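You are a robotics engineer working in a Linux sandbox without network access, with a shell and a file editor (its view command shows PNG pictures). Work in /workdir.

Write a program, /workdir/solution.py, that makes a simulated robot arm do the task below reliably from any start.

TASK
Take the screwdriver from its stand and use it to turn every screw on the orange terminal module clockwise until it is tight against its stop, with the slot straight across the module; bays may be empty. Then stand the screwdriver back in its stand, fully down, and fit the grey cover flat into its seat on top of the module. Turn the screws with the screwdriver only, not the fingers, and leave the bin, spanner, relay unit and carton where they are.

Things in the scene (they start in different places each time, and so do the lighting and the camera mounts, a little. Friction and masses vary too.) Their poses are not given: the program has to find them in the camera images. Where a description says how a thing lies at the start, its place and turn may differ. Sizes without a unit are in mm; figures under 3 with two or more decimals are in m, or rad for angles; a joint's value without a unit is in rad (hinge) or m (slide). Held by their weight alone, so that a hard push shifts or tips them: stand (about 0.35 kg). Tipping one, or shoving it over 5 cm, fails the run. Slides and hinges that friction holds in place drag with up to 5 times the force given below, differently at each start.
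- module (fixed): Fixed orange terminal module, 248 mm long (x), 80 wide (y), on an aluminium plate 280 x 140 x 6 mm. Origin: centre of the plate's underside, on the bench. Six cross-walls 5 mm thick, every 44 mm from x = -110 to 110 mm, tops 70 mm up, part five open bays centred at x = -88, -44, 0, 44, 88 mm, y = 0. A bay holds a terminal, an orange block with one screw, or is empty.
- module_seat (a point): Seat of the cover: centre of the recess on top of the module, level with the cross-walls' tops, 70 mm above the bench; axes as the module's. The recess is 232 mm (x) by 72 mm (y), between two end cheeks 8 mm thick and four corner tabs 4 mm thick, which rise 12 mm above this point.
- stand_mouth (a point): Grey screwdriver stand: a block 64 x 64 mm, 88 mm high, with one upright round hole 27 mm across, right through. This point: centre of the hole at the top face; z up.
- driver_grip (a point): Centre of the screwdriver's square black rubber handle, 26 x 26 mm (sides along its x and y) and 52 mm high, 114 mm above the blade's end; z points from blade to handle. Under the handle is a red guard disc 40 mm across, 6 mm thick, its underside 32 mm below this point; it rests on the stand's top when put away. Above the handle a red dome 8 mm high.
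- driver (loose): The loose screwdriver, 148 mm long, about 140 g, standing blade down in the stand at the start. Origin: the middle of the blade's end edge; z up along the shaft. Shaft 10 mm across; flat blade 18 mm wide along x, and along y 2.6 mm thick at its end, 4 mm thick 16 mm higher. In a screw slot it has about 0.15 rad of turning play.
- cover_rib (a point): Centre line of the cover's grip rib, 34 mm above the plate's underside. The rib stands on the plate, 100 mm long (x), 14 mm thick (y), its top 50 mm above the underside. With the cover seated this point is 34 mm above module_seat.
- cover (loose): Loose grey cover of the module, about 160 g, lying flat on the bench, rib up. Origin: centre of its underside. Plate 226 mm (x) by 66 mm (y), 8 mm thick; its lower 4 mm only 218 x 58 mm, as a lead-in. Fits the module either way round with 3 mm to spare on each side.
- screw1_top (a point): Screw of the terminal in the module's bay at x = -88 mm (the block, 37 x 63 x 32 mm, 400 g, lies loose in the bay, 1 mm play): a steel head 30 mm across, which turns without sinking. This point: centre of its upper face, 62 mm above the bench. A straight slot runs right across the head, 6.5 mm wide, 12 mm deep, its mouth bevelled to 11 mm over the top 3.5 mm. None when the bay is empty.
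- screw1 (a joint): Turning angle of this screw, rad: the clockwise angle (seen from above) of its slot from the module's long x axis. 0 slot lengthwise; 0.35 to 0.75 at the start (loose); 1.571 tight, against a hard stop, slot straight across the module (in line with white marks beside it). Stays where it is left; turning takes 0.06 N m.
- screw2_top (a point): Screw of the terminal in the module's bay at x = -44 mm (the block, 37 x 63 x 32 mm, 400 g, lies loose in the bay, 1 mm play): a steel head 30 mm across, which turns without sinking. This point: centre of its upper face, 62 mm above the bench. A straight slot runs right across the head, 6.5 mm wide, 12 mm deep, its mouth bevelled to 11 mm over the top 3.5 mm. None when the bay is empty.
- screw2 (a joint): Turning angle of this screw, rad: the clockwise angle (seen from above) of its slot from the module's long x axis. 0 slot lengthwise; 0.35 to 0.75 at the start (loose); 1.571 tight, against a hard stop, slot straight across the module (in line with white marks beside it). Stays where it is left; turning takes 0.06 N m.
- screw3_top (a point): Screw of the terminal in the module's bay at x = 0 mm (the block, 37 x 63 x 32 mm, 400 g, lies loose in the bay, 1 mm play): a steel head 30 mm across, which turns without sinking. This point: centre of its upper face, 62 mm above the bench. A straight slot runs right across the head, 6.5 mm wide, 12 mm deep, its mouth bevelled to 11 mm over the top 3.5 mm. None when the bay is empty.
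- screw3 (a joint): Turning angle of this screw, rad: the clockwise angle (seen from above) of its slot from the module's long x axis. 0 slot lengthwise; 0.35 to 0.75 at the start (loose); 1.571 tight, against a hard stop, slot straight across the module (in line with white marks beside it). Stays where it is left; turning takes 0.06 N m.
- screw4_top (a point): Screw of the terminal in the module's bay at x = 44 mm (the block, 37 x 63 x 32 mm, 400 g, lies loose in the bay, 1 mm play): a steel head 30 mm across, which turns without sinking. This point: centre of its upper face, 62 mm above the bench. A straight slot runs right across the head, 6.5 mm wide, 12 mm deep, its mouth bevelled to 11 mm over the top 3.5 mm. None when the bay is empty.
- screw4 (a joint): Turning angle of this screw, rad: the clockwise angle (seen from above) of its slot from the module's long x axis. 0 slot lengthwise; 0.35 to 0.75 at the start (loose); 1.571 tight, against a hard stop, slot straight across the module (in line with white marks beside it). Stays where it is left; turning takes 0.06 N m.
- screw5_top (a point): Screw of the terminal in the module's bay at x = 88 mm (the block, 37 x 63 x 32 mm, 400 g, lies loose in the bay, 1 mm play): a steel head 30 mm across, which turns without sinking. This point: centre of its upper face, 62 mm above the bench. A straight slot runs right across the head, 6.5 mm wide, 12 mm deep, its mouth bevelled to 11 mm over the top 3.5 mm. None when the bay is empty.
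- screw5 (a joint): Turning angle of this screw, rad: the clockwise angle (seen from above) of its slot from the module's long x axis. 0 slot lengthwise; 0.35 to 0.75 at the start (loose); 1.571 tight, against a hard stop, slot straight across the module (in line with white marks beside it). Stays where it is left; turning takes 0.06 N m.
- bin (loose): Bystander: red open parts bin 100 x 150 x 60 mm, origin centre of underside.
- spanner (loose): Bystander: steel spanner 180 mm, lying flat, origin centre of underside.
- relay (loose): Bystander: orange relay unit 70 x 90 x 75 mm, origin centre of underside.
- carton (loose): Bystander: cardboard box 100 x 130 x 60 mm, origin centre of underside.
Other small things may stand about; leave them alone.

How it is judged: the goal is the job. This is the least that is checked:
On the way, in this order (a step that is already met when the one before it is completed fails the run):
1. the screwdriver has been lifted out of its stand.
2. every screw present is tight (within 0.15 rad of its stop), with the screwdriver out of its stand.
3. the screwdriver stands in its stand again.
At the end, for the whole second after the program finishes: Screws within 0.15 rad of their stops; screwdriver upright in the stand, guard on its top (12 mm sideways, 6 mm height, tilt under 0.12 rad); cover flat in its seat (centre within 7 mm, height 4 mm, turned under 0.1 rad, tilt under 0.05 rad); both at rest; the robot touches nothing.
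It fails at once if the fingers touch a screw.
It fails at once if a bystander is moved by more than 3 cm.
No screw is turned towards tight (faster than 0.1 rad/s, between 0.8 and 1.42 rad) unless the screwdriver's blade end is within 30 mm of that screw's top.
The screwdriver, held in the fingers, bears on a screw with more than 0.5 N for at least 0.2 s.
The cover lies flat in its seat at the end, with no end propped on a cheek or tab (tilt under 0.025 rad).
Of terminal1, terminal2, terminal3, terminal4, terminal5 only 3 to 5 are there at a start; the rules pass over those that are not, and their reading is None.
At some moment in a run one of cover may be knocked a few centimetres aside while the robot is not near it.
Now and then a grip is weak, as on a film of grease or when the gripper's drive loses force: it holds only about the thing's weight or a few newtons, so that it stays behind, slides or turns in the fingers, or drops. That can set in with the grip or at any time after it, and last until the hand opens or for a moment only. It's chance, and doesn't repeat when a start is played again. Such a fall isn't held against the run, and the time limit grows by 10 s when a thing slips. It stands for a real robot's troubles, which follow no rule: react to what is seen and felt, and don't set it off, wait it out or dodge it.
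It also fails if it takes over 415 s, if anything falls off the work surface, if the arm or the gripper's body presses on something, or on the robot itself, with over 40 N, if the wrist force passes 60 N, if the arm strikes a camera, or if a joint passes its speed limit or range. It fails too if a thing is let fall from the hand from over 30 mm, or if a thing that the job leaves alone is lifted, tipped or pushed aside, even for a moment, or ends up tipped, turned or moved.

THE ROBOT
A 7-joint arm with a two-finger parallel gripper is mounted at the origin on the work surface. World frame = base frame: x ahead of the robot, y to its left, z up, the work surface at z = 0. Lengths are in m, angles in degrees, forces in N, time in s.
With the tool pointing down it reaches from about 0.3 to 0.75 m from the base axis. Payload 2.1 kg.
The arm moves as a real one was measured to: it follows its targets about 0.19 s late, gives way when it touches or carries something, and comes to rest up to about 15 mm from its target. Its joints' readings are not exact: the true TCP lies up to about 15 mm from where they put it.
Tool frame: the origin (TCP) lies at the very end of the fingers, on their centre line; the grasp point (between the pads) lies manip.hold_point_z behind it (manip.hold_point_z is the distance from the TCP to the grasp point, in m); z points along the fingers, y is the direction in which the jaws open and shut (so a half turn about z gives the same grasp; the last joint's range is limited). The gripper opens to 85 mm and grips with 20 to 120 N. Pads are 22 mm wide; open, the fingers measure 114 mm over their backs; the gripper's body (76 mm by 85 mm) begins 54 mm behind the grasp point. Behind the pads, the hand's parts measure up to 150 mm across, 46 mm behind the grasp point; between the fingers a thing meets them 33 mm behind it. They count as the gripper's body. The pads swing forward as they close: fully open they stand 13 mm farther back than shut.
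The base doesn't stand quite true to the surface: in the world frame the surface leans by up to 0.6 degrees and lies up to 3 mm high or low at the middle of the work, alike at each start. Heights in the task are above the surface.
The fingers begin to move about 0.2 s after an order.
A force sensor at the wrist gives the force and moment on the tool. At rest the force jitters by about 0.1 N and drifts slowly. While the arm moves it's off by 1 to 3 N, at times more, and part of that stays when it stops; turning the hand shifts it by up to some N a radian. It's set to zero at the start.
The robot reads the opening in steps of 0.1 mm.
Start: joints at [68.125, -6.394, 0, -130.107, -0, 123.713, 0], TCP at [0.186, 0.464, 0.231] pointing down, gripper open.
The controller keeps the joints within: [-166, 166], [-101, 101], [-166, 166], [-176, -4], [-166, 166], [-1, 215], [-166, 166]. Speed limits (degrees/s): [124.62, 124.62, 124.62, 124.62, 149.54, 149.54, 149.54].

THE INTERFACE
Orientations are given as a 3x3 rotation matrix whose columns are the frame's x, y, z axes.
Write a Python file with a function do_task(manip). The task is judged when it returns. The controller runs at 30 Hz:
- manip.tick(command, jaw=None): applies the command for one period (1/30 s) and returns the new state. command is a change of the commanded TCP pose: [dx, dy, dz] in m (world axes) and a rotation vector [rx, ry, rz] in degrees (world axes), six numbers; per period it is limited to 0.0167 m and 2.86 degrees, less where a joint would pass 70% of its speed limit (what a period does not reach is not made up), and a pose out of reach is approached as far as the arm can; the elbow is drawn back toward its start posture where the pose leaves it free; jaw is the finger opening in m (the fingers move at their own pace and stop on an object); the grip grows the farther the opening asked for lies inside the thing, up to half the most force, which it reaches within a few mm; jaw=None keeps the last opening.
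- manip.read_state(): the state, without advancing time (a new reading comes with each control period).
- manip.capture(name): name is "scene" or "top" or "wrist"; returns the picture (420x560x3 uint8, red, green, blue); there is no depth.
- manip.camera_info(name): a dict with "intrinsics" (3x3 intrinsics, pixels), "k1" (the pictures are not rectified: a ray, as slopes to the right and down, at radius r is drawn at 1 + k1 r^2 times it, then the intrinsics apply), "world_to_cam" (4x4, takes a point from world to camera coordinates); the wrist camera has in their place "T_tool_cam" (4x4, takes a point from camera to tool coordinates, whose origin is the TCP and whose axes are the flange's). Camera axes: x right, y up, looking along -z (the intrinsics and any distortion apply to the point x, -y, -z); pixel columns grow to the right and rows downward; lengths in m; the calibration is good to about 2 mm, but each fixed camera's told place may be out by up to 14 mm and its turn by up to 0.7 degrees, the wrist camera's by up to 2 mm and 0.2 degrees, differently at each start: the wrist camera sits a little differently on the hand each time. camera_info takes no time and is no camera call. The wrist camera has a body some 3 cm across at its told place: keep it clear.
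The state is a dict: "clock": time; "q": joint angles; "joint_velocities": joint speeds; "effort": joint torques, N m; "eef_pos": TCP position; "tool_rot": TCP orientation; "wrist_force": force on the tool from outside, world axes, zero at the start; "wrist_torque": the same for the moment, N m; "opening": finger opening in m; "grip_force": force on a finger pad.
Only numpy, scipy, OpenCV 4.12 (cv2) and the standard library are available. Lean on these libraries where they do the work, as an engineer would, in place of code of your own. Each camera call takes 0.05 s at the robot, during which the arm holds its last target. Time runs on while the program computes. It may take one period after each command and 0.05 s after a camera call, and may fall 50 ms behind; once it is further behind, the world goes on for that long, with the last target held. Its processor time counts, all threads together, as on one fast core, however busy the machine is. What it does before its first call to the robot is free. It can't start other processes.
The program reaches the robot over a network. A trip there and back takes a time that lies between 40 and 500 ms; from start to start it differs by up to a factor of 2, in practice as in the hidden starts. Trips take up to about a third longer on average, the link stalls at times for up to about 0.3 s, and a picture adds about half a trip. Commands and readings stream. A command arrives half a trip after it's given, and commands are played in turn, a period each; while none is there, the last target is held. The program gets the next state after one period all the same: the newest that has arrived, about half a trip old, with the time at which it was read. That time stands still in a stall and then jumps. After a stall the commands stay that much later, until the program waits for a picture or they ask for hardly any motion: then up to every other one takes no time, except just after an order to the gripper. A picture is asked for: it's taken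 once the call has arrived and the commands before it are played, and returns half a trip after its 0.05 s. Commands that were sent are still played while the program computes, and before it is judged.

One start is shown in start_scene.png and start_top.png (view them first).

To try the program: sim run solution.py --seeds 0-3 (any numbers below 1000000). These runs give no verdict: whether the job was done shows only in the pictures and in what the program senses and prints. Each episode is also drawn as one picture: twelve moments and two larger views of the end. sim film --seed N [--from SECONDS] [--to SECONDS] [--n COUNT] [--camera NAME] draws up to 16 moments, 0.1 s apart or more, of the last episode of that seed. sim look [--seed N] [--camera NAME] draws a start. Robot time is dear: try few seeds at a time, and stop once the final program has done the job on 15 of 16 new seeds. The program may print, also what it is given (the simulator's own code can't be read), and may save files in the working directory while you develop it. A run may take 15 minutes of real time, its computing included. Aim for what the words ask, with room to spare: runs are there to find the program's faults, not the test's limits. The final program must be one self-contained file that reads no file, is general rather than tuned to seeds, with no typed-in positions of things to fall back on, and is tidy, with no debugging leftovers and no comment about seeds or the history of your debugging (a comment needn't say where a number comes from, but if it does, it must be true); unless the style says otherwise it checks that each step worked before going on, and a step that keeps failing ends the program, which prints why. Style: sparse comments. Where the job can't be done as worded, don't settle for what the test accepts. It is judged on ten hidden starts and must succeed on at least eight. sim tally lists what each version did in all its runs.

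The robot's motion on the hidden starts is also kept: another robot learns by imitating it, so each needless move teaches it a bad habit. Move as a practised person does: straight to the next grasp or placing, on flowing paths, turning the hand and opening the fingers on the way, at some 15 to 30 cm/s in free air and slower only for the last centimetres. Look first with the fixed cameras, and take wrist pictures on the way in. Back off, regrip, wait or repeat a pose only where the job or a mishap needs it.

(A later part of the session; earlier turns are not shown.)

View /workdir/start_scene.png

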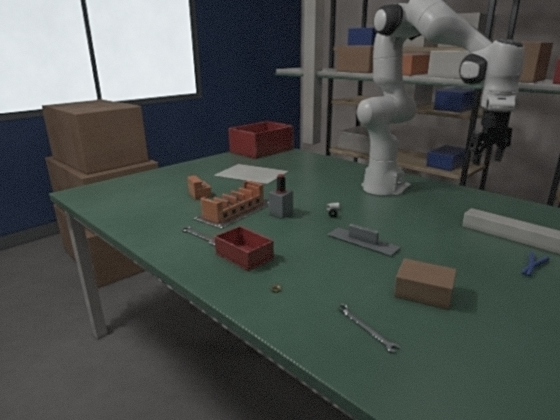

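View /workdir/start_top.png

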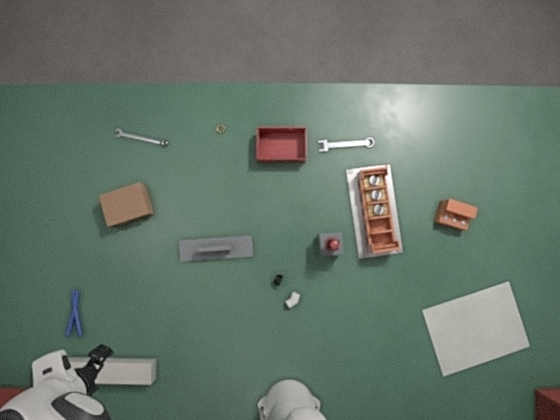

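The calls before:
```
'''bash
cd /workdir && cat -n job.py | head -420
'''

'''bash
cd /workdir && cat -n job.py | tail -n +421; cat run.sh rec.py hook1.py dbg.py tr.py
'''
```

```text
     1	
     2	
     3	# ---------------------------------------------------------------- motion
     4	
     5	DT, FAST, TURN_RATE = 1 / 30, 0.25, 1.2
     6	
     7	
     8	class Failed(Exception):
     9	    """The job cannot go on."""
    10	
    11	
    12	class Mishap(Exception):
    13	    """A step went wrong and can be tried again."""
    14	
    15	
    16	class Lost(Mishap):
    17	    """The thing has to be looked for."""
    18	
    19	
    20	def frame(x):
    21	    """Pose from x, y, z, yaw and a level tilt vector."""
    22	    return pose(turn([x[4], x[5], 0]) @ turn([0, 0, x[3]]), x[:3])
    23	
    24	
    25	def coords(T):
    26	    axis = np.cross([0, 0, 1], T[:3, 2])
    27	    tilt = axis / max(norm(axis), 1e-9) * lean(T)
    28	    return np.r_[T[:3, 3], bearing(T) + wrap(yaw_of(turn(-tilt) @ T[:3, :3]) - bearing(T)), tilt[:2]]
    29	
    30	
    31	def wrist_turn(T):
    32	    return coords(T)[3] - bearing(T)
    33	
    34	
    35	class Friction:
    36	    """Predicts how far the joints' dry friction keeps the softly held arm behind its target."""
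    37	
    38	    LINKS = [(0, 0.333, 0), (0, 0, -90), (0, 0.316, 90), (0.0825, 0, 90), (-0.0825, 0.384, -90),
    39	             (0, 0, 90), (0.088, 0.107, 90)]
    40	    FLANGE_TO_TCP = np.array([0, 0, 0.1734])
    41	    # Rounded from fits to logged motion.
    42	    JOINT_K, FLANGE_K = np.diag([8.0, 19, 29, 13, 34, 22, 7]), np.diag([320.0] * 3 + [10.0] * 3)
    43	    TORQUE = 0.95 * np.array([0.18, 0.6, 0.09, 0.59, 1.05, 0.5, 0.24])
    44	    ELBOW_PULL = 0.018 * np.array([0, 1, 1, 1, 1, 1, 0])
    45	
    46	    def __init__(self, q):
    47	        self.home, self.side = np.radians(q), np.zeros(7)
    48	
    49	    def jacobians(self, q, point):
    50	        """At the flange, and at a point of the tool."""
    51	        T, axes, origins = np.eye(4), [], []
    52	        for (a, d, twist), angle in zip(self.LINKS, q):
    53	            T = T @ pose(turn([np.radians(twist), 0, 0]), [a, 0, 0]) @ shift(z=d, yaw=angle)
    54	            axes.append(T[:3, 2])
    55	            origins.append(T[:3, 3])
    56	        return [np.c_[np.cross(axes, p - np.array(origins)), axes].T
    57	                for p in (T[:3, 3], apply(T, point + self.FLANGE_TO_TCP))]
    58	
    59	    def lead(self, q, point, motion):
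    60	        """Twist to add to the target of a tool point that is to make this motion."""
    61	        q = np.radians(q)
    62	        flange, J = self.jacobians(q, point)
    63	        drift = self.ELBOW_PULL * (self.home - q)
    64	        dq = drift + np.linalg.pinv(J) @ (motion - J @ drift)
    65	        self.side = np.clip(self.side + np.clip(dq / 0.001, -0.3, 0.3), -1, 1)
    66	        return J @ np.linalg.solve(self.JOINT_K + flange.T @ self.FLANGE_K @ flange, self.TORQUE * self.side)
    67	
    68	
    69	class Arm:
    70	    """Steers the frame of the held thing, or with an empty hand the TCP with z up."""
    71	
    72	    def __init__(self, manip):
    73	        self.manip, self.state = manip, manip.read_state()
    74	        self.friction = Friction(self.state["q"])
    75	        self.held, self.width, self.fresh_grip = FLIP, None, False
    76	        self.trips, self.lag = [], 0.6
    77	        self.sent = self.aim = self.tool
    78	        self.ref, self.offset = coords(self.now), np.zeros(6)
    79	        self.history = [np.r_[self.clock, self.ref]]
    80	        self.senses = [np.zeros(5)]
    81	
    82	    @property
    83	    def clock(self):
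    84	        return self.state["clock"]
    85	
    86	    @property
    87	    def tool(self):
    88	        return pose(self.state["tool_rot"], self.state["eef_pos"])
    89	
    90	    @property
    91	    def now(self):
    92	        return self.tool @ self.held
    93	
    94	    @property
    95	    def target(self):
    96	        return frame(self.ref)
    97	
    98	    @property
    99	    def weak(self):
   100	        return self.width is not None and max(s[4] for s in self.senses[-2:]) < 40
   101	
   102	    def load(self, n=3):
   103	        """Wrist force and the moment about the vertical."""
   104	        return np.median(self.senses[-n:], axis=0)[:4]
   105	
   106	    def plumb(self, T):
   107	        """A level thing looks tilted by the wrist's reading error, which a descent does not follow."""
   108	        return shift(*(self.now[2, 3] - T[2, 3]) * T[:2, 2]) @ T
   109	
   110	    def steer(self, held):
   111	        self.ref = coords(self.target @ inv(self.held) @ held)
   112	        aim = coords(self.aim @ held)
   113	        self.held, self.offset = held, self.ref - aim
   114	        self.offset[3] = wrap(self.offset[3])
   115	        self.history = [np.r_[self.clock, aim]]
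   116	
   117	    def step(self, ref, jaw=None):
   118	        self.ref = np.array(ref, float)
   119	        was, T = self.aim @ self.held, frame(self.ref - self.offset)
   120	        motion = np.r_[(T - was)[:3, 3], rotvec(T[:3, :3] @ was[:3, :3].T)]
   121	        lead = self.friction.lead(self.state["q"], self.held[:3, 3], motion)
   122	        self.aim = T @ inv(self.held)
   123	        T = pose(turn(lead[3:]) @ T[:3, :3], T[:3, 3] + lead[:3]) @ inv(self.held)
   124	        change = np.r_[(T - self.sent)[:3, 3], np.degrees(rotvec(T[:3, :3] @ self.sent[:3, :3].T))]
   125	        change /= max(1, norm(change[:3]) / 0.016, norm(change[3:]) / 2.8)
   126	        self.sent = pose(turn(np.radians(change[3:])) @ self.sent[:3, :3], self.sent[:3, 3] + change[:3])
   127	        s = self.state = self.manip.tick(change.tolist(), jaw)
   128	        stamp = max(self.clock - DT, self.history[-1][0] + 1e-4)
   129	        self.history = self.history[-40:] + [np.r_[stamp, self.ref - self.offset]]
   130	        self.senses = self.senses[-9:] + [np.r_[s["wrist_force"], s["wrist_torque"][2], s["grip_force"]]]
   131	        if self.width and s["opening"] < self.width - 0.006:
   132	            self.width = None
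   133	            raise Lost("it slipped out of the fingers")
   134	
   135	    def trim(self):
   136	        """Learn what still keeps the arm from its target."""
   137	        log = np.array(self.history).T
   138	        then, before = (np.array([np.interp(self.clock - self.lag - age, log[0], c) for c in log[1:]])
   139	                        for age in (0, 0.3))
   140	        miss = coords(self.now) - then - self.offset
   141	        miss[3] = wrap(miss[3])
   142	        pace = (then - before) / 0.3 / np.repeat([0.008, 0.05], 3)
   143	        limit = np.repeat([0.015, 0.05], 3)
   144	        self.offset = np.clip(self.offset + 0.08 * miss / (1 + pace ** 2), -limit, limit)
   145	
   146	    def move(self, *legs, jaw=None, blend=0.45):
   147	        """Follow (pose, speed) legs as one path with rounded corners.
   148	        A thing just gripped is put back if the grip gives way as it is lifted."""
   149	        points, times = [self.ref], [0]
   150	        for goal, speed in legs:
   151	            points.append(coords(goal))
   152	            d = points[-1] - points[-2]
   153	            times.append(times[-1] + max(norm(d[:3]) / speed, norm(d[3:]) / TURN_RATE, DT))
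   154	        t = np.arange(-blend / 2, times[-1] + blend / 2 + DT, DT)
   155	        path = np.array([np.interp(t, times, c) for c in np.transpose(points)]).T
   156	        for _ in range(2):
   157	            path = uniform_filter1d(path, int(blend / 2 / DT) | 1, axis=0, mode="nearest")
   158	        taken_at, self.fresh_grip = self.target if self.fresh_grip else None, False
   159	        limit = max(20, norm(self.load()[:3]) + 12)
   160	        for x in path:
   161	            self.step(x, jaw)
   162	            if taken_at is not None and self.weak and apart(self.target, taken_at) < 0.004:
   163	                self.wait(self.lag)
   164	                self.lower(taken_at, 0, 1, 0.1, press=1.5)
   165	                self.release(self.width + 0.024)
   166	                raise Mishap("the grip is weak")
   167	            if norm(self.load()[:3]) > limit:
   168	                for back in np.linspace(self.ref, coords(self.now), 8):
   169	                    self.step(back)
   170	                self.wait(self.lag)
   171	                raise Mishap("the hand ran into something")
   172	
   173	    def wait(self, seconds, jaw=None):
   174	        for _ in range(round(seconds / DT)):
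   175	            self.step(self.ref, jaw)
   176	
   177	    def look(self, name="wrist"):
   178	        if name == "wrist":
   179	            self.wait(0.2)
   180	        self.state = self.manip.read_state()
   181	        asked = self.clock
   182	        img = self.manip.capture(name)
   183	        self.state = self.manip.read_state()
   184	        self.trips.append((self.clock - asked - 0.05) / (1.5 if self.trips else 1))
   185	        self.lag = 0.27 + np.median(self.trips)
   186	        return View(img, self.manip.camera_info(name), self.tool if name == "wrist" else None)
   187	
   188	    def lower(self, goal, entry, slack, speed, press=None, jaw=None):
   189	        """Go down the goal's z axis, passing the height `entry` only once x, y and yaw are within
   190	        slack. With `press`, go on until that force is felt. Returns the height left."""
   191	        g, axis = coords(goal), np.r_[goal[:3, 2], 0, 0, 0]
   192	        height = (self.ref - g) @ axis
   193	        aside, glide = self.ref - g - height * axis, np.zeros(6)
   194	        end = -0.012 if press else 0
   195	        rest, v, cleared, errors = self.load(8), 0, False, []
   196	        arrived = settled = self.clock + self.lag + 0.35
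   197	        while True:
   198	            off = inv(goal) @ self.now
   199	            left, push = off[2, 3], (self.load() - rest)[:3] @ axis[:3]
   200	            if push > 9 or (press and push > press and left < 0.004):
   201	                return left
   202	            if height <= end and norm(aside) < 0.002 and (self.clock > arrived or (not press and left < 0.003)):
   203	                return left
   204	            errors = errors[-5:] + [np.r_[off[:2, 3], yaw_of(off)]]
   205	            coming = errors[-1] + 1.2 * (errors[-1] - errors[0])
   206	            aligned = np.all(np.abs([errors[-1], coming]) < slack) and self.clock > settled
   207	            cleared |= height < entry + 0.015 and (aligned or self.clock > settled + 4)
   208	            want = min(speed, 0.012 + 3 * max(height, 0))
   209	            if not cleared:
   210	                want = min(want, 3 * max(height - entry - 0.003, 0))
   211	            elif press and left > entry - 0.003:
   212	                want = min(want, 0.022)
   213	            v = min(want, v + 0.4 * DT)
   214	            if height > end:
   215	                height, arrived = max(height - v * DT, end), self.clock + self.lag + 0.2
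   216	            glide += DT * (-49 * aside - 14 * glide)
   217	            aside += DT * glide
   218	            self.step(g + height * axis + aside, jaw)
   219	            if self.clock > settled and push < 2 and (not press or left > min(entry, 0.02)):
   220	                self.trim()
   221	
   222	    def grip(self, width):
   223	        """Close on a thing this wide."""
   224	        for _ in range(60):
   225	            self.step(self.ref, width - 0.011)
   226	            if self.state["grip_force"] > 45 or self.state["opening"] < width - 0.008:
   227	                break
   228	        firm = self.state["grip_force"] > 45 and abs(self.state["opening"] - width) < 0.004
   229	        if not firm:
   230	            self.release(width + 0.024)
   231	            raise Mishap("the fingers got no firm grip")
   232	        self.width, self.fresh_grip = width, True
   233	
   234	    def ease(self, jaw=None, untwist=0.0):
   235	        """Take the load off what the hand presses on."""
   236	        eased = self.ref + [0, 0, np.clip(self.now[2, 3] - self.ref[2], 0, 0.015), untwist, 0, 0]
   237	        for x in np.linspace(self.ref, eased, 14):
   238	            self.step(x, jaw)
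   239	
   240	    def release(self, jaw):
   241	        self.width = None
   242	        self.steer(FLIP)
   243	        self.ease(jaw)
   244	
   245	    def regrip(self):
   246	        """Open a little and close again on a thing that stands by itself."""
   247	        width, held = self.width, self.held
   248	        self.release(width + 0.01)
   249	        self.wait(self.lag, width - 0.011)
   250	        self.grip(width)
   251	        self.steer(held)
   252	
   253	
   254	# ---------------------------------------------------------------- the job
   255	
   256	TIGHT = np.pi / 2
   257	PLAY = 0.35  # blade in the slot plus handle in the pads
   258	HOVER, CARRY, OVER_DRIVER = 0.028, 0.125, 0.185
   259	DRIVER_GRIP = shift(z=0.100)
   260	# Off centre, so that the wrist camera sees the cover's near end.
   261	COVER_GRIP = shift(-0.016, 0, 0.021)
   262	FINGERS = box(50, 150, 0, 70)
   263	QUARTER = np.arange(-0.8, 0.8, 0.1)
   264	SLANT = 0.8
   265	
   266	
   267	def need(T, name):
   268	    if T is None:
   269	        raise Failed(f"the top camera does not show the {name}")
   270	    return T
   271	
   272	
   273	def slanted_grip(angle):
   274	    """Hand on the screwdriver's handle, at this angle to its shaft."""
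   275	    return pitch(angle, 0.113) @ shift(z=0.104)
   276	
   277	
   278	class Job:
   279	    def __init__(self, manip):
   280	        self.arm = arm = Arm(manip)
   281	        self.park = arm.now
   282	        self.top = top = arm.look("top")
   283	        self.module = need(spot_module(top), "module")
   284	        self.cover = need(spot_cover(top), "cover")
   285	        self.stand = need(spot_stand(top), "screwdriver") @ shift(z=STAND_TOP)
   286	        self.driver = self.stand @ shift(z=-GUARD_UNDER)
   287	        self.bays = [i for i in range(len(BAYS)) if has_screw(top, self.screw(i))]
   288	        self.angles = {i: np.clip(top.slot_angle(self.screw(i)), 0.35, 0.75) for i in self.bays}
   289	        self.top_error = None
   290	        self.blade_yaw, self.blade_proven = 0.0, False
   291	        self.lost_at = None
   292	        say('survey', self.bays, self.angles, arm.lag, self.module[:2, 3] * 1e3, self.stand[:2, 3] * 1e3, self.cover[:2, 3] * 1e3)
   293	
   294	    def screw(self, i):
   295	        return self.module @ shift(BAYS[i], 0, SCREW_TOP)
   296	
   297	    def loose(self):
   298	        return [i for i in self.bays if self.angles[i] < TIGHT - 0.1]
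   299	
   300	    def persist(self, attempt, what):
   301	        for _ in range(10):
   302	            try:
   303	                return attempt()
   304	            except Mishap as why:
   305	                print(f"{self.arm.clock:.0f} s, {what}: {why}")
   306	                if isinstance(why, Lost):
   307	                    self.lost_at = self.arm.now if self.lost_at is None else self.lost_at
   308	                    self.arm.release(0.07)
   309	        raise Failed(f"{what}: too many mishaps")
   310	
   311	    def rise_and_go(self, goal, z, jaw=None):
   312	        arm = self.arm
   313	        z = max(z, arm.ref[2])
   314	        arm.move((at_height(arm.target, z), 0.18), (at_height(goal, max(z, goal[2, 3])), FAST), (goal, 0.18), jaw=jaw)
   315	
   316	    def look_around(self, spots):
   317	        """Wrist views over where a thing was lost, then over the spots the top camera suggests."""
   318	        def look_over(x, y):
   319	            self.rise_and_go(shift(x, y, 0.23, np.arctan2(y, x)), 0.23, jaw=0.085)
   320	            return self.arm.look()
   321	
   322	        yield look_over(*self.lost_at[:2, 3])
   323	        self.rise_and_go(self.park, 0.23)
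   324	        self.arm.wait(0.3)
   325	        places = [apply(self.top_error, p) for p in spots(self.arm.look("top"))]
   326	        for p in sorted(places, key=lambda p: norm(p - self.lost_at[:3, 3]))[:3]:
   327	            if 0.25 < norm(p[:2]) < 0.78:
   328	                yield look_over(*p[:2])
   329	
   330	    # -- looking
   331	
   332	    def see_stand(self, view, guesses, span):
   333	        T, share = view.fit(view.search(guesses, STAND, span), STAND, (0.01, 0.01, 0.003, 1e-4, 1e-4, 0.2))
   334	        say('stand', T, share)
   335	        if share < 0.3:
   336	            raise Mishap("the stand is not clearly seen")
   337	        self.stand = T
   338	
   339	    def see_standing_driver(self, span, yaws):
   340	        view = self.arm.look()
   341	        T = view.search([self.driver], DRIVER[:2], span)
   342	        view.ignore(T, [GUARD, HANDLE, DOME])
   343	        under = shift(*(T - self.stand)[:2, 3]) @ self.stand
   344	        self.see_stand(view, [under @ shift(yaw=a) for a in yaws], 0.01)
   345	        view.covered[:] = 0
   346	        if self.top_error is None:
   347	            T = pose(self.stand[:3, :3], T[:3, 3])
   348	        T = at_height(T, self.stand[2, 3] - GUARD_UNDER)
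   349	        T = view.search([T @ shift(yaw=a) for a in yaws], DRIVER, 0.006)
   350	        T, share = view.fit(T, DRIVER, (0.005, 0.005, 0.001, 1e-4, 1e-4, np.ptp(yaws) / 8 + 0.03), (5, 4, 3))
   351	        say('driver', T, share)
   352	        if share < 0.3:
   353	            raise Lost("the screwdriver is not in its stand")
   354	        self.driver = T
   355	
   356	    def see_held_driver(self):
   357	        arm = self.arm
   358	        view = arm.look()
   359	        sigma, reaches = (0.005, 0.002, 0.005, 0.005, 0.05, 0.01), (12, 6, 3)
   360	        T, share = view.fit(arm.now, DRIVER, sigma, reaches)
   361	        if share < 0.45:
   362	            guesses = [arm.now @ pitch(a, 0.119) @ shift(z=z)
   363	                       for z, a in product(np.arange(-0.028, 0.009, 0.007), np.arange(-0.3, 0.31, 0.1))]
   364	            again = view.fit(view.search(guesses, DRIVER, 0.003, 0.003), DRIVER, sigma, reaches)
   365	            T, share = max((T, share), again, key=lambda found: found[1])
   366	        say('held', FLIP @ inv(view.tool) @ T, share, arm.state['grip_force'])
   367	        if share < 0.2:
   368	            raise Mishap("the screwdriver is not clearly seen in the fingers")
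   369	        arm.steer(inv(view.tool) @ T)
   370	        view.ignore(T @ shift(yaw=self.blade_yaw), [GUARD, HANDLE, DOME, BLADE])
   371	        view.ignore(view.tool @ FLIP, [FINGERS])
   372	        return view
   373	
   374	    def see_module(self, view, span, model):
   375	        T, share = view.fit(view.search([self.module], model, span), model, (0.01, 0.01, 0.002, 0.006, 0.006, 0.03))
   376	        say('module', T, share)
   377	        if share < 0.2:
   378	            raise Mishap("the module is not clearly seen")
   379	        self.module = T
   380	
   381	    def see_screws(self, span=0.008):
   382	        view = self.see_held_driver()
   383	        self.see_module(view, span, MODULE + heads(self.bays))
   384	        for i in self.bays:
   385	            angle = view.slot_angle(self.screw(i))
   386	            if angle is not None and 0.15 < angle < TIGHT + 0.2:
   387	                self.angles[i] = angle
   388	        say('angles', np.array(list(self.angles.values())) * 100)
   389	        slid = DRIVER_GRIP @ FLIP @ self.arm.held
   390	        if self.loose() and (self.arm.weak or abs(slid[2, 3]) > 0.01 or lean(slid) > 0.12):
   391	            raise Mishap("the screwdriver is slipping in the fingers")
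   392	
   393	    # -- screwdriver
   394	
   395	    def take_driver(self):
   396	        arm = self.arm
   397	        if self.top_error is None:
   398	            told = self.stand
   399	            arm.move((at_height(self.driver, 0.215), FAST), jaw=0.06)
   400	            self.see_standing_driver(0.055, QUARTER)
   401	            self.top_error = shift(*(self.stand - told)[:3, 3])
   402	            self.module, self.cover = self.top_error @ self.module, self.top_error @ self.cover
   403	            arm.move((self.driver @ shift(z=0.16), 0.15), jaw=0.052)
   404	        elif apart(self.driver, arm.target) < 0.015 and lean(inv(self.driver) @ arm.target) < 0.3:
   405	            arm.move((self.driver @ shift(z=0.13), 0.1), jaw=0.055)
   406	        else:
   407	            self.rise_and_go(self.driver @ shift(z=0.16), OVER_DRIVER, jaw=0.052)
   408	        self.see_standing_driver(0.012, [0])
   409	        self.close_on(self.driver, DRIVER_GRIP, 0.026, (0.003, 0.003, 0.06))
   410	
   411	    def close_on(self, thing, grip, width, slack):
   412	        arm = self.arm
   413	        left = arm.lower(thing @ grip, 0.012, slack, 0.14, jaw=width + 0.022)
   414	        say('at grip', inv(thing @ grip) @ arm.now, left)
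   415	        if left > 0.008:
   416	            arm.move((thing @ grip @ shift(z=0.06), 0.1))
   417	            raise Mishap("the fingers met something on the way down")
   418	        arm.grip(width)
   419	        arm.steer(inv(grip @ FLIP))
   420
```

```text
   421	    def blade_pose(self, i, height):
   422	        """The blade in line with slot i, the way round that leaves the last joint room to turn."""
   423	        T = self.screw(i) @ shift(z=height, yaw=-self.angles[i] - self.blade_yaw)
   424	        return T @ shift(yaw=np.pi) if wrist_turn(T) - (TIGHT + PLAY - self.angles[i]) < -2.65 else T
   425	
   426	    def turn_screw(self, i, bottom, rest):
   427	        """Turn until the stop is felt, yielding to side loads and pressing lightly."""
   428	        arm = self.arm
   429	        x, v, turned, drag = arm.ref.copy(), 0, 0, 0
   430	        expected, excess = TIGHT + PLAY - self.angles[i], max(arm.now[2, 3] - 0.003 - x[2], 0)
   431	        while turned < expected + 0.5 and not arm.weak:
   432	            v = min(v + 3 * DT, 1.1, 0.22 + 4 * max(expected - turned, 0))
   433	            turned += v * DT
   434	            load = arm.load() - rest
   435	            strain = load[:3] - [0, 0, 3]
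   436	            x[:3] += 0.001 * DT * (strain - np.clip(strain, -1.2, 1.2))
   437	            x[2] += 0.2 * excess
   438	            excess *= 0.8
   439	            arm.step(x - [0, 0, 0, turned, 0, 0])
   440	            to_go = expected + yaw_of(inv(bottom) @ arm.now)
   441	            if load[3] > 0.75 or (to_go < 0.15 and load[3] > drag + 0.12):
   442	                self.angles[i] = TIGHT if to_go < 0.15 else self.angles[i]
   443	                break
   444	            if to_go > 0.15:
   445	                drag = max(drag, load[3])
   446	        say('turned', inv(bottom) @ arm.now, turned - expected, drag, (arm.load() - rest) * [1, 1, 1, 100])
   447	        return min(turned, PLAY)
   448	
   449	    def tighten(self, i):
   450	        """Drive screw i; returns the path leg that backs the blade off the slot's sides."""
   451	        arm = self.arm
   452	        bottom, rest = arm.plumb(self.blade_pose(i, -SLOT_DEPTH)), arm.load(8)
   453	        slack = (0.0015, 0.003, 0.06) if self.blade_yaw else (0.003, 0.0015, 0.06)
   454	        left = arm.lower(bottom, SLOT_DEPTH, slack, 0.06, press=2.5)
   455	        say('in slot', inv(bottom) @ arm.now, left, arm.load())
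   456	        if left > 0.0065:
   457	            if not self.blade_proven:
   458	                self.blade_yaw = -np.pi / 2 - self.blade_yaw
   459	            self.blade_proven = False
   460	            return []
   461	        self.blade_proven = True
   462	        untwist = self.turn_screw(i, bottom, rest)
   463	        if arm.weak:
   464	            print(f"{arm.clock:.0f} s: the grip is weak, gripping afresh in the slot")
   465	            arm.ease(untwist=untwist)
   466	            arm.wait(0.3)
   467	            arm.regrip()
   468	            untwist = 0
   469	        return [(at_height(arm.target, arm.now[2, 3]) @ shift(yaw=untwist), 0.05)]
   470	
   471	    def tighten_all(self):
   472	        arm = self.arm
   473	        i, misses = self.loose()[0], 0
   474	        arm.move((at_height(arm.target, CARRY + 0.015), 0.18), (self.blade_pose(i, 0.06), FAST),
   475	                 (self.blade_pose(i, HOVER + 0.012), 0.12))
   476	        self.see_screws(0.024)
   477	        while self.loose():
   478	            i = self.loose()[0]
   479	            if apart(self.screw(i), arm.now) > 0.02 or abs(yaw_of(inv(self.blade_pose(i, 0)) @ arm.now)) > 0.4:
   480	                arm.move((self.blade_pose(i, HOVER), 0.15))
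   481	            else:
   482	                legs = self.tighten(i)
   483	                out = legs[0][0] if legs else arm.target
   484	                if self.loose():
   485	                    legs += [(at_height(out, self.screw(i)[2, 3] + HOVER), 0.1),
   486	                             (self.blade_pose(self.loose()[0], HOVER), 0.15)]
   487	                else:
   488	                    legs += [(at_height(out, CARRY), 0.14)]
   489	                arm.move(*legs, blend=0.3)
   490	            self.see_screws()
   491	            misses += i in self.loose()
   492	            if misses > 4:
   493	                raise Mishap("a screw will not turn")
   494	        found = spot_cover(arm.look("top"))
   495	        say('cover again', found)
   496	        if found is not None and apart(self.top_error @ found, self.cover) < 0.2:
   497	            self.cover = self.top_error @ found
   498	
   499	    def stow_driver(self):
   500	        arm = self.arm
   501	        R, viewpoint = self.driver[:3, :3], shift(z=0.028)
   502	        if lean(FLIP @ arm.held) > 0.5:
   503	            # A slanted hand reaches the stand from the side, and sees it only from farther back.
   504	            R = turn([0, 0, bearing(self.stand) + np.copysign(2.1, wrist_turn(arm.target))])
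   505	            viewpoint = shift(0.1, 0, 0.028)
   506	        viewpoint = pose(R, self.stand[:3, 3]) @ viewpoint
   507	        legs = [(at_height(viewpoint, CARRY + 0.005), FAST), (viewpoint, 0.1)]
   508	        if lean(arm.target) > 0.3:
   509	            legs = [(at_height(arm.target, 0.15), 0.15), (at_height(viewpoint, 0.15), 0.15), legs[1]]
   510	        elif arm.ref[2] < CARRY - 0.002:
   511	            legs.insert(0, (at_height(arm.target, CARRY), 0.15))
   512	        arm.move(*legs)
   513	        self.see_stand(self.see_held_driver(), [self.stand], 0.02)
   514	        self.driver = pose(R, self.stand[:3, 3]) @ shift(z=-GUARD_UNDER)
   515	        if apart(arm.target, self.driver) > 0.03:
   516	            arm.move((self.driver @ shift(z=GUARD_UNDER + 0.03), 0.12))
   517	        slack = (0.004, 0.0025, 0.2) if self.blade_yaw else (0.0025, 0.004, 0.2)
   518	        for nudge in [(0, 0), (0.004, 0), (-0.004, 0), (0, 0.005), (0, -0.005)]:
   519	            left = arm.lower(self.driver @ shift(*nudge), GUARD_UNDER, slack, 0.12, press=2.5)
   520	            say('stowed', inv(self.driver) @ arm.now, left, arm.load())
   521	            if left < 0.005:
   522	                arm.release(0.05)
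   523	                self.settle_yaw()
   524	                return
   525	            arm.move((at_height(arm.target, self.stand[2, 3] + 0.018), 0.08))
   526	            arm.wait(arm.lag)
   527	        raise Mishap("the screwdriver does not go down into the stand")
   528	
   529	    def settle_yaw(self):
   530	        """Rename the handle's faces if the next grip would need much wrist turn."""
   531	        quarters = round(wrist_turn(self.driver) / (np.pi / 2)) if abs(wrist_turn(self.driver)) > 1.2 else 0
   532	        self.driver = self.driver @ shift(yaw=-quarters * np.pi / 2)
   533	        if quarters % 2:
   534	            self.blade_yaw = -np.pi / 2 - self.blade_yaw
   535	
   536	    # -- a screwdriver that has fallen
   537	
   538	    def find_driver(self):
   539	        for view in self.look_around(lambda top: [top.point_at(uv, 0.03) for uv in red_spots(top)[1]]):
   540	            T = spot_fallen_driver(view)
   541	            if T is not None:
   542	                return T
   543	        raise Failed("the screwdriver fell and cannot be found")
   544	
   545	    def slant_room(self, T):
   546	        """How badly a screwdriver lying here suits a slanted hand; 0 is good."""
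   547	        handle = T @ shift(z=0.113)
   548	        patch = inv(self.top_error) @ shift(*handle[:2, 3], 0, coords(T)[3])
   549	        return (clutter(self.top, patch) + 0.05 * (apart(handle, self.cover) < 0.17)
   550	                + (abs(abs(wrist_turn(handle)) - np.pi / 2) > 0.3) + (abs(norm(handle[:2, 3]) - 0.54) > 0.125))
   551	
   552	    def pick_up_driver(self):
   553	        """Grip the screwdriver wherever it is. If it lies awkwardly, only move it to a better place."""
   554	        arm = self.arm
   555	        T = self.find_driver()
   556	        self.lost_at = T @ shift(z=0.113)
   557	        self.blade_proven = False
   558	        if lean(T) < 0.45:
   559	            T = T @ shift(yaw=-np.pi / 2 * round(wrist_turn(T) / (np.pi / 2)))
   560	            if apart(T, self.stand) < 0.02 and T[2, 3] < 0.03:
   561	                self.driver, self.lost_at = at_height(shift(*T[:3, 3], yaw_of(T)), self.driver[2, 3]), None
   562	                self.see_standing_driver(0.012, QUARTER)
   563	                return self.take_driver()
   564	        else:
   565	            T = levelled(T)
   566	        angle = 0 if lean(T) < 0.45 else SLANT
   567	        awkward = lean(T) > 1.15 and (self.slant_room(T) > 0.01 or self.lost_at[2, 3] > 0.04)
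   568	        if awkward:
   569	            angle = lean(T)
   570	            if abs(wrist_turn(T)) > np.pi / 2:
   571	                T, angle = T @ shift(yaw=np.pi), -angle
   572	        grip = slanted_grip(angle) if angle else DRIVER_GRIP
   573	        self.rise_and_go(T @ grip @ shift(z=0.075), 0.2, jaw=0.07)
   574	        view = arm.look()
   575	        T, share = view.fit(view.search([T], FALLEN_DRIVER, 0.016), FALLEN_DRIVER,
   576	                            (0.005, 0.005, 0.005, 0.05, 0.05, 0.01 if angle else 0.2))
   577	        say('fallen again', T, share, angle)
   578	        if share < 0.2:
   579	            raise Lost("the screwdriver is not clearly seen")
   580	        T = levelled(T) @ shift(yaw=np.pi * (angle < 0)) if angle else T
   581	        self.close_on(T, grip, 0.026, (0.003, 0.003, 0.06))
   582	        self.lost_at = None
   583	        if awkward:
   584	            self.lay_driver_down(angle)
   585	
   586	    def lay_driver_down(self, angle):
   587	        arm = self.arm
   588	        lying = pitch(-np.pi / 2) @ shift(z=-0.113)
   589	        z = self.module[2, 3] + 0.02
   590	        places = [shift(yaw=b) @ shift(r, 0, z, side * np.pi / 2) @ lying
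   591	                  for r, b, side in product(np.arange(0.43, 0.66, 0.02), np.arange(-1.2, 1.21, 0.06), (-1, 1))]
   592	        place = min(places, key=lambda T: self.slant_room(T) + 0.005 * apart(T, arm.now))
   593	        say('lay', place, self.slant_room(place))
   594	        hand = place @ shift(yaw=np.pi * (angle < 0)) @ inv(arm.held) @ FLIP
   595	        arm.steer(FLIP)
   596	        self.rise_and_go(hand @ shift(z=0.04), 0.19)
   597	        arm.lower(hand, 0.01, 1, 0.06, press=1.5)
   598	        arm.release(0.06)
   599	        self.lost_at = place @ shift(z=0.113)
   600	
   601	    def do_screws(self):
   602	        arm = self.arm
   603	        if arm.width is None:
   604	            if self.lost_at is None and self.top_error is not None and apart(arm.target, self.stand) > 0.06:
   605	                self.lost_at = arm.now
   606	            if self.lost_at is None:
   607	                self.take_driver()
   608	            for _ in range(3):
   609	                if self.lost_at is not None:
   610	                    self.pick_up_driver()
   611	            if arm.width is None:
   612	                raise Lost("the screwdriver cannot be brought to lie well")
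   613	            if self.loose() and lean(FLIP @ arm.held) < 0.1 and lean(arm.now) < 0.1:
   614	                self.tighten_all()
   615	        self.stow_driver()
   616	        if self.loose():
   617	            raise Mishap("gripping the screwdriver afresh")
   618	
   619	    # -- cover
   620	
   621	    def see_cover(self, view, span, yaws):
   622	        T = view.search([self.cover @ shift(yaw=a) for a in yaws], COVER, span, 0.004)
   623	        T, share = view.fit(T, COVER, (0.01, 0.01, 0.003, 0.015, 0.03, 0.1), (10, 6, 3))
   624	        say('cover', T, share)
   625	        if share < 0.5:
   626	            self.lost_at = self.cover
   627	            raise Lost("the cover is not where it was")
   628	        moved, self.cover = inv(self.cover) @ T, T
   629	        return norm(moved[:2, 3]) > 0.025 or abs(yaw_of(moved)) > 0.2
   630	
   631	    def find_cover(self):
   632	        def spots(top):
   633	            T = spot_cover(top)
   634	            return [] if T is None else [T[:3, 3]]
   635	
   636	        for view in self.look_around(spots):
   637	            below = shift(*view.tool[:2, 3], self.module[2, 3])
   638	            found = [view.fit(view.search([below @ shift(z=z, yaw=a) for a in ALL_YAWS], COVER, 0.1, 0.005),
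   639	                              COVER, (0.01, 0.01, 0.02, 0.2, 0.2, 0.1), (16, 10, 6, 3)) for z in (0, 0.04, 0.078)]
   640	            T, share = max(found, key=lambda f: f[1])
   641	            say('found cover', T, share)
   642	            if share > 0.55 and lean(T) < 0.7:
   643	                self.cover, self.lost_at = T, None
   644	                return
   645	        raise Failed("the cover fell and is not seen lying rib up")
   646	
   647	    def take_cover(self):
   648	        arm = self.arm
   649	        if abs(wrap(yaw_of(self.cover) - yaw_of(self.module))) > np.pi / 2:
   650	            self.cover = self.cover @ shift(yaw=np.pi)
   651	        if norm((self.cover @ COVER_GRIP - arm.target)[:3, 3]) < 0.012:
   652	            return self.close_on(self.cover, COVER_GRIP, 0.014, (0.003, 0.003, 0.04))
   653	        above = self.cover @ COVER_GRIP @ shift(z=0.11)
   654	        z = max(arm.ref[2], OVER_DRIVER, above[2, 3])
   655	        across = frame(coords(at_height(arm.target, z)) / 3 + coords(at_height(above, z)) * 2 / 3)
   656	        arm.move((at_height(arm.target, z), 0.18), (across, FAST), (above, FAST), jaw=0.05)
   657	        if self.see_cover(arm.look(), 0.09, np.arange(-0.6, 0.61, 0.08)):
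   658	            arm.move((self.cover @ COVER_GRIP @ shift(z=0.07), 0.15))
   659	            self.see_cover(arm.look(), 0.012, [0])
   660	        self.cover = arm.plumb(self.cover @ COVER_GRIP) @ inv(COVER_GRIP) if lean(self.cover) < 0.05 else self.cover
   661	        self.close_on(self.cover, COVER_GRIP, 0.014, (0.003, 0.003, 0.04))
   662	
   663	    def cover_path(self, goal):
   664	        """Up, across and down, high enough to pass the screwdriver if it stands in the way."""
   665	        way = np.linspace(self.arm.ref, coords(goal), 30)
   666	        gap = min(norm(np.maximum(abs((inv(frame(x)) @ self.stand)[:2, 3]) - [0.113, 0.033], 0)) for x in way)
   667	        z = OVER_DRIVER if gap < 0.05 else CARRY
   668	        return (at_height(self.arm.target, z), 0.2), (at_height(goal, z), FAST), (goal, 0.16)
   669	
   670	    def seat_cover(self):
   671	        arm = self.arm
   672	        side = np.copysign(0.032, (inv(self.module) @ arm.target)[1, 3])
   673	        arm.move(*self.cover_path(self.module @ shift(-0.02, side, SEAT + 0.042)))
   674	        view = arm.look()
   675	        view.ignore(view.tool @ FLIP, [FINGERS])
   676	        sigma = (0.005, 0.002, 0.004, 0.004, 0.04, 0.01)
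   677	        T, share = view.fit(view.search([arm.now @ pitch(a, 0.04) for a in (0, -0.1, 0.1)], COVER, 0.008), COVER, sigma)
   678	        slid = COVER_GRIP @ FLIP @ inv(view.tool) @ T
   679	        say('held cover', slid, share, arm.state['grip_force'])
   680	        if share < 0.5 or lean(slid) > 0.08:
   681	            self.put_cover_down()
   682	            raise Mishap("the cover has turned in the fingers")
   683	        arm.steer(inv(view.tool) @ T)
   684	        view.ignore(T, COVER[0][2] + COVER[0][3])
   685	        self.see_module(view, 0.012, MODULE + heads(self.bays))
   686	        seat = arm.plumb(self.module @ shift(z=SEAT))
   687	        for nudge in [(0, 0), (-0.002, 0), (0.002, 0), (0, 0.002), (0, -0.002)]:
   688	            left = arm.lower(seat @ shift(*nudge), 0.013, (0.0012, 0.0012, 0.007), 0.06, press=2.5)
   689	            say('seated', inv(seat) @ arm.now, left, arm.load())
   690	            if left < 0.005:
   691	                self.cover = seat
   692	                return arm.release(0.04)
   693	            arm.move((at_height(arm.target, seat[2, 3] + 0.025), 0.08))
   694	            arm.wait(arm.lag)
   695	        raise Mishap("the cover does not go into its seat")
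   696	
   697	    def put_cover_down(self):
   698	        arm = self.arm
   699	        arm.move(*self.cover_path(self.cover @ shift(z=0.06)))
   700	        arm.wait(arm.lag)
   701	        arm.lower(self.cover, 0.05, 1, 0.04, press=2.5)
   702	        arm.release(0.04)
   703	
   704	    def cover_is_seated(self):
   705	        arm = self.arm
   706	        seat = self.module @ shift(z=SEAT)
   707	        arm.move((seat @ shift(-0.005, 0, 0.14), 0.18), jaw=0.06)
   708	        view = arm.look()
   709	        view.ignore(seat, COVER[0][2] + COVER[0][3])
   710	        self.see_module(view, 0.008, MODULE)
   711	        view.covered[:] = 0
   712	        seat = self.module @ shift(z=SEAT)
   713	        T, share = view.fit(seat, COVER, (0.005, 0.005, 1e-4, 1e-4, 1e-4, 0.02))
   714	        off = inv(seat) @ T
   715	        say('final', off, share)
   716	        return share > 0.4 and max(abs(off[:2, 3])) < 0.0048 and abs(yaw_of(off)) < 0.035
   717	
   718	    def do_cover(self):
   719	        if self.lost_at is not None:
   720	            self.find_cover()
   721	            if apart(self.cover, self.module) < 0.008 and self.cover_is_seated():
   722	                return
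   723	        if self.arm.width is None:
   724	            self.take_cover()
   725	        self.seat_cover()
   726	        if not self.cover_is_seated():
   727	            self.lost_at = self.cover
   728	            raise Mishap("the cover is not flat in its seat")
   729	
   730	
   731	def do_task(manip):
   732	    try:
   733	        job = Job(manip)
   734	        job.persist(job.do_screws, "screws")
   735	        job.persist(job.do_cover, "cover")
   736	        print("Done: screws tight, screwdriver in its stand, cover seated.")
   737	    except Failed as why:
   738	        print("Stopped:", why)
cat vis.py job.py $2 rec.py > dev.py; sim run dev.py --seeds $1

import pickle as _pk, time as _time, traceback as _tb, builtins as _b
_task = do_task
class _Rec:
    def __init__(s, m): s.m=m; s.hold_point_z=m.hold_point_z; s.L=[]; s.pics=[]; s.cmd=None
    def read_state(s): return s.m.read_state()
    def camera_info(s,n): return s.m.camera_info(n)
    def tick(s,c,jaw=None):
        if 'HOOK' in globals(): c,jaw=HOOK(s,c,jaw)
        st=s.m.tick(c,jaw); s.L.append((np.array(c),jaw,st)); return st
    def capture(s,n):
        im=s.m.capture(n); s.pics.append((n,im,s.m.camera_info(n),s.m.read_state())); return im
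def do_task(m):
    np.set_printoptions(precision=1,suppress=True,linewidth=200)
    r=_Rec(m); s0=m.read_state(); globals()['REC']=r
    try: _task(r)
    except Exception: print(_tb.format_exc())
    finally:
        tag='%04d'%(int(abs(r.pics[0][2]['world_to_cam'][0][3])*1e6)%10000)
        print('log',tag); _pk.dump((r.L,r.pics,s0),open(f'/workdir/d/r_{tag}.pk','wb'))
def say(*a):
    f=lambda x: (f"{x[:3,3]*1000}{np.degrees(rotvec(x[:3,:3]))}" if np.ndim(x)==2 else f"{x:.4g}" if isinstance(x,(float,np.floating)) else str({k:round(float(v),2) for k,v in x.items()}) if isinstance(x,dict) else str(x))
    print(f"{REC.read_state()['clock']:5.1f}",*map(f,a))
_n={}
def HOOK(r,c,jaw):
    st=r.m.read_state();k=int(abs(r.pics[0][2]['world_to_cam'][0][3])*1e6)
    if st['grip_force']>30 and 't0' not in _n: _n['t0']=st['clock']
    if 't0' in _n and st['clock']>_n['t0']+[1.1,1.35,1.6,2.2][k%4]:
        _n['c']=_n.get('c',0)+1
        if _n['c']==1: print('HOOK drop',st['clock'])
        if _n['c']<=5: return c,0.034
        if _n['c']==6: return c,0.015
    return c,jaw
import pickle,time
from vis import *
np.set_printoptions(precision=1,suppress=True,linewidth=200)
def V(p): return View(p[1],p[2],pose(p[3]['tool_rot'],p[3]['eef_pos']) if p[0]=='wrist' else None)
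def show(r): return f"{r[0][:3,3]*1000} {np.degrees(rotvec(r[0][:3,:3]))} {r[1]:.2f}"
def draw(v,items,s=2):
    im=cv2.resize(v.img[...,::-1].astype(np.uint8),None,fx=s,fy=s,interpolation=cv2.INTER_CUBIC)
    for T,model in items:
        for _,_,a,b in model:
            for p in v.project(apply(T,v.outline(T,a,b)[0])): cv2.circle(im,(((p+.5)*s-.5)*16).astype(int),14,(0,255,255),-1,cv2.LINE_AA,4)
    return im
say=print
def near(tag,t):
    pics=pickle.load(open(f'd/r_{tag}.pk','rb'))[1];return min(pics,key=lambda p:abs(p[3]['clock']-t))
import sys
from ident import *
tag=sys.argv[1];a,b=map(float,sys.argv[2:4])
C,g,pics=load(tag);t=g('clock');k=(t>a)&(t<b);t=t[k];C=C[k]
R=g('tool_rot')[k];P=g('eef_pos')[k];L=float(sys.argv[4]) if len(sys.argv)>4 else .1
tip=P+R[:,:,2]*L;ct=C[:,:3,3]+C[:,:3,2]*L;y=lambda R:np.degrees(np.arctan2(R[:,1,0],R[:,0,0]))
plot('d/m2.png',t,[('x',np.c_[tip[:,0],ct[:,0]]*1e3),('y',np.c_[tip[:,1],ct[:,1]]*1e3),('z',np.c_[tip[:,2],ct[:,2]]*1e3),('yaw',np.c_[y(R),y(C)]),('tilt',np.degrees(np.c_[R[:,:2,2],C[:,:2,2]])),('F',g('wrist_force')[k]),('Tz',g('wrist_torque')[k,2]),('grip, open',np.c_[g('grip_force')[k],g('opening')[k]*1e3])],H=180)
```

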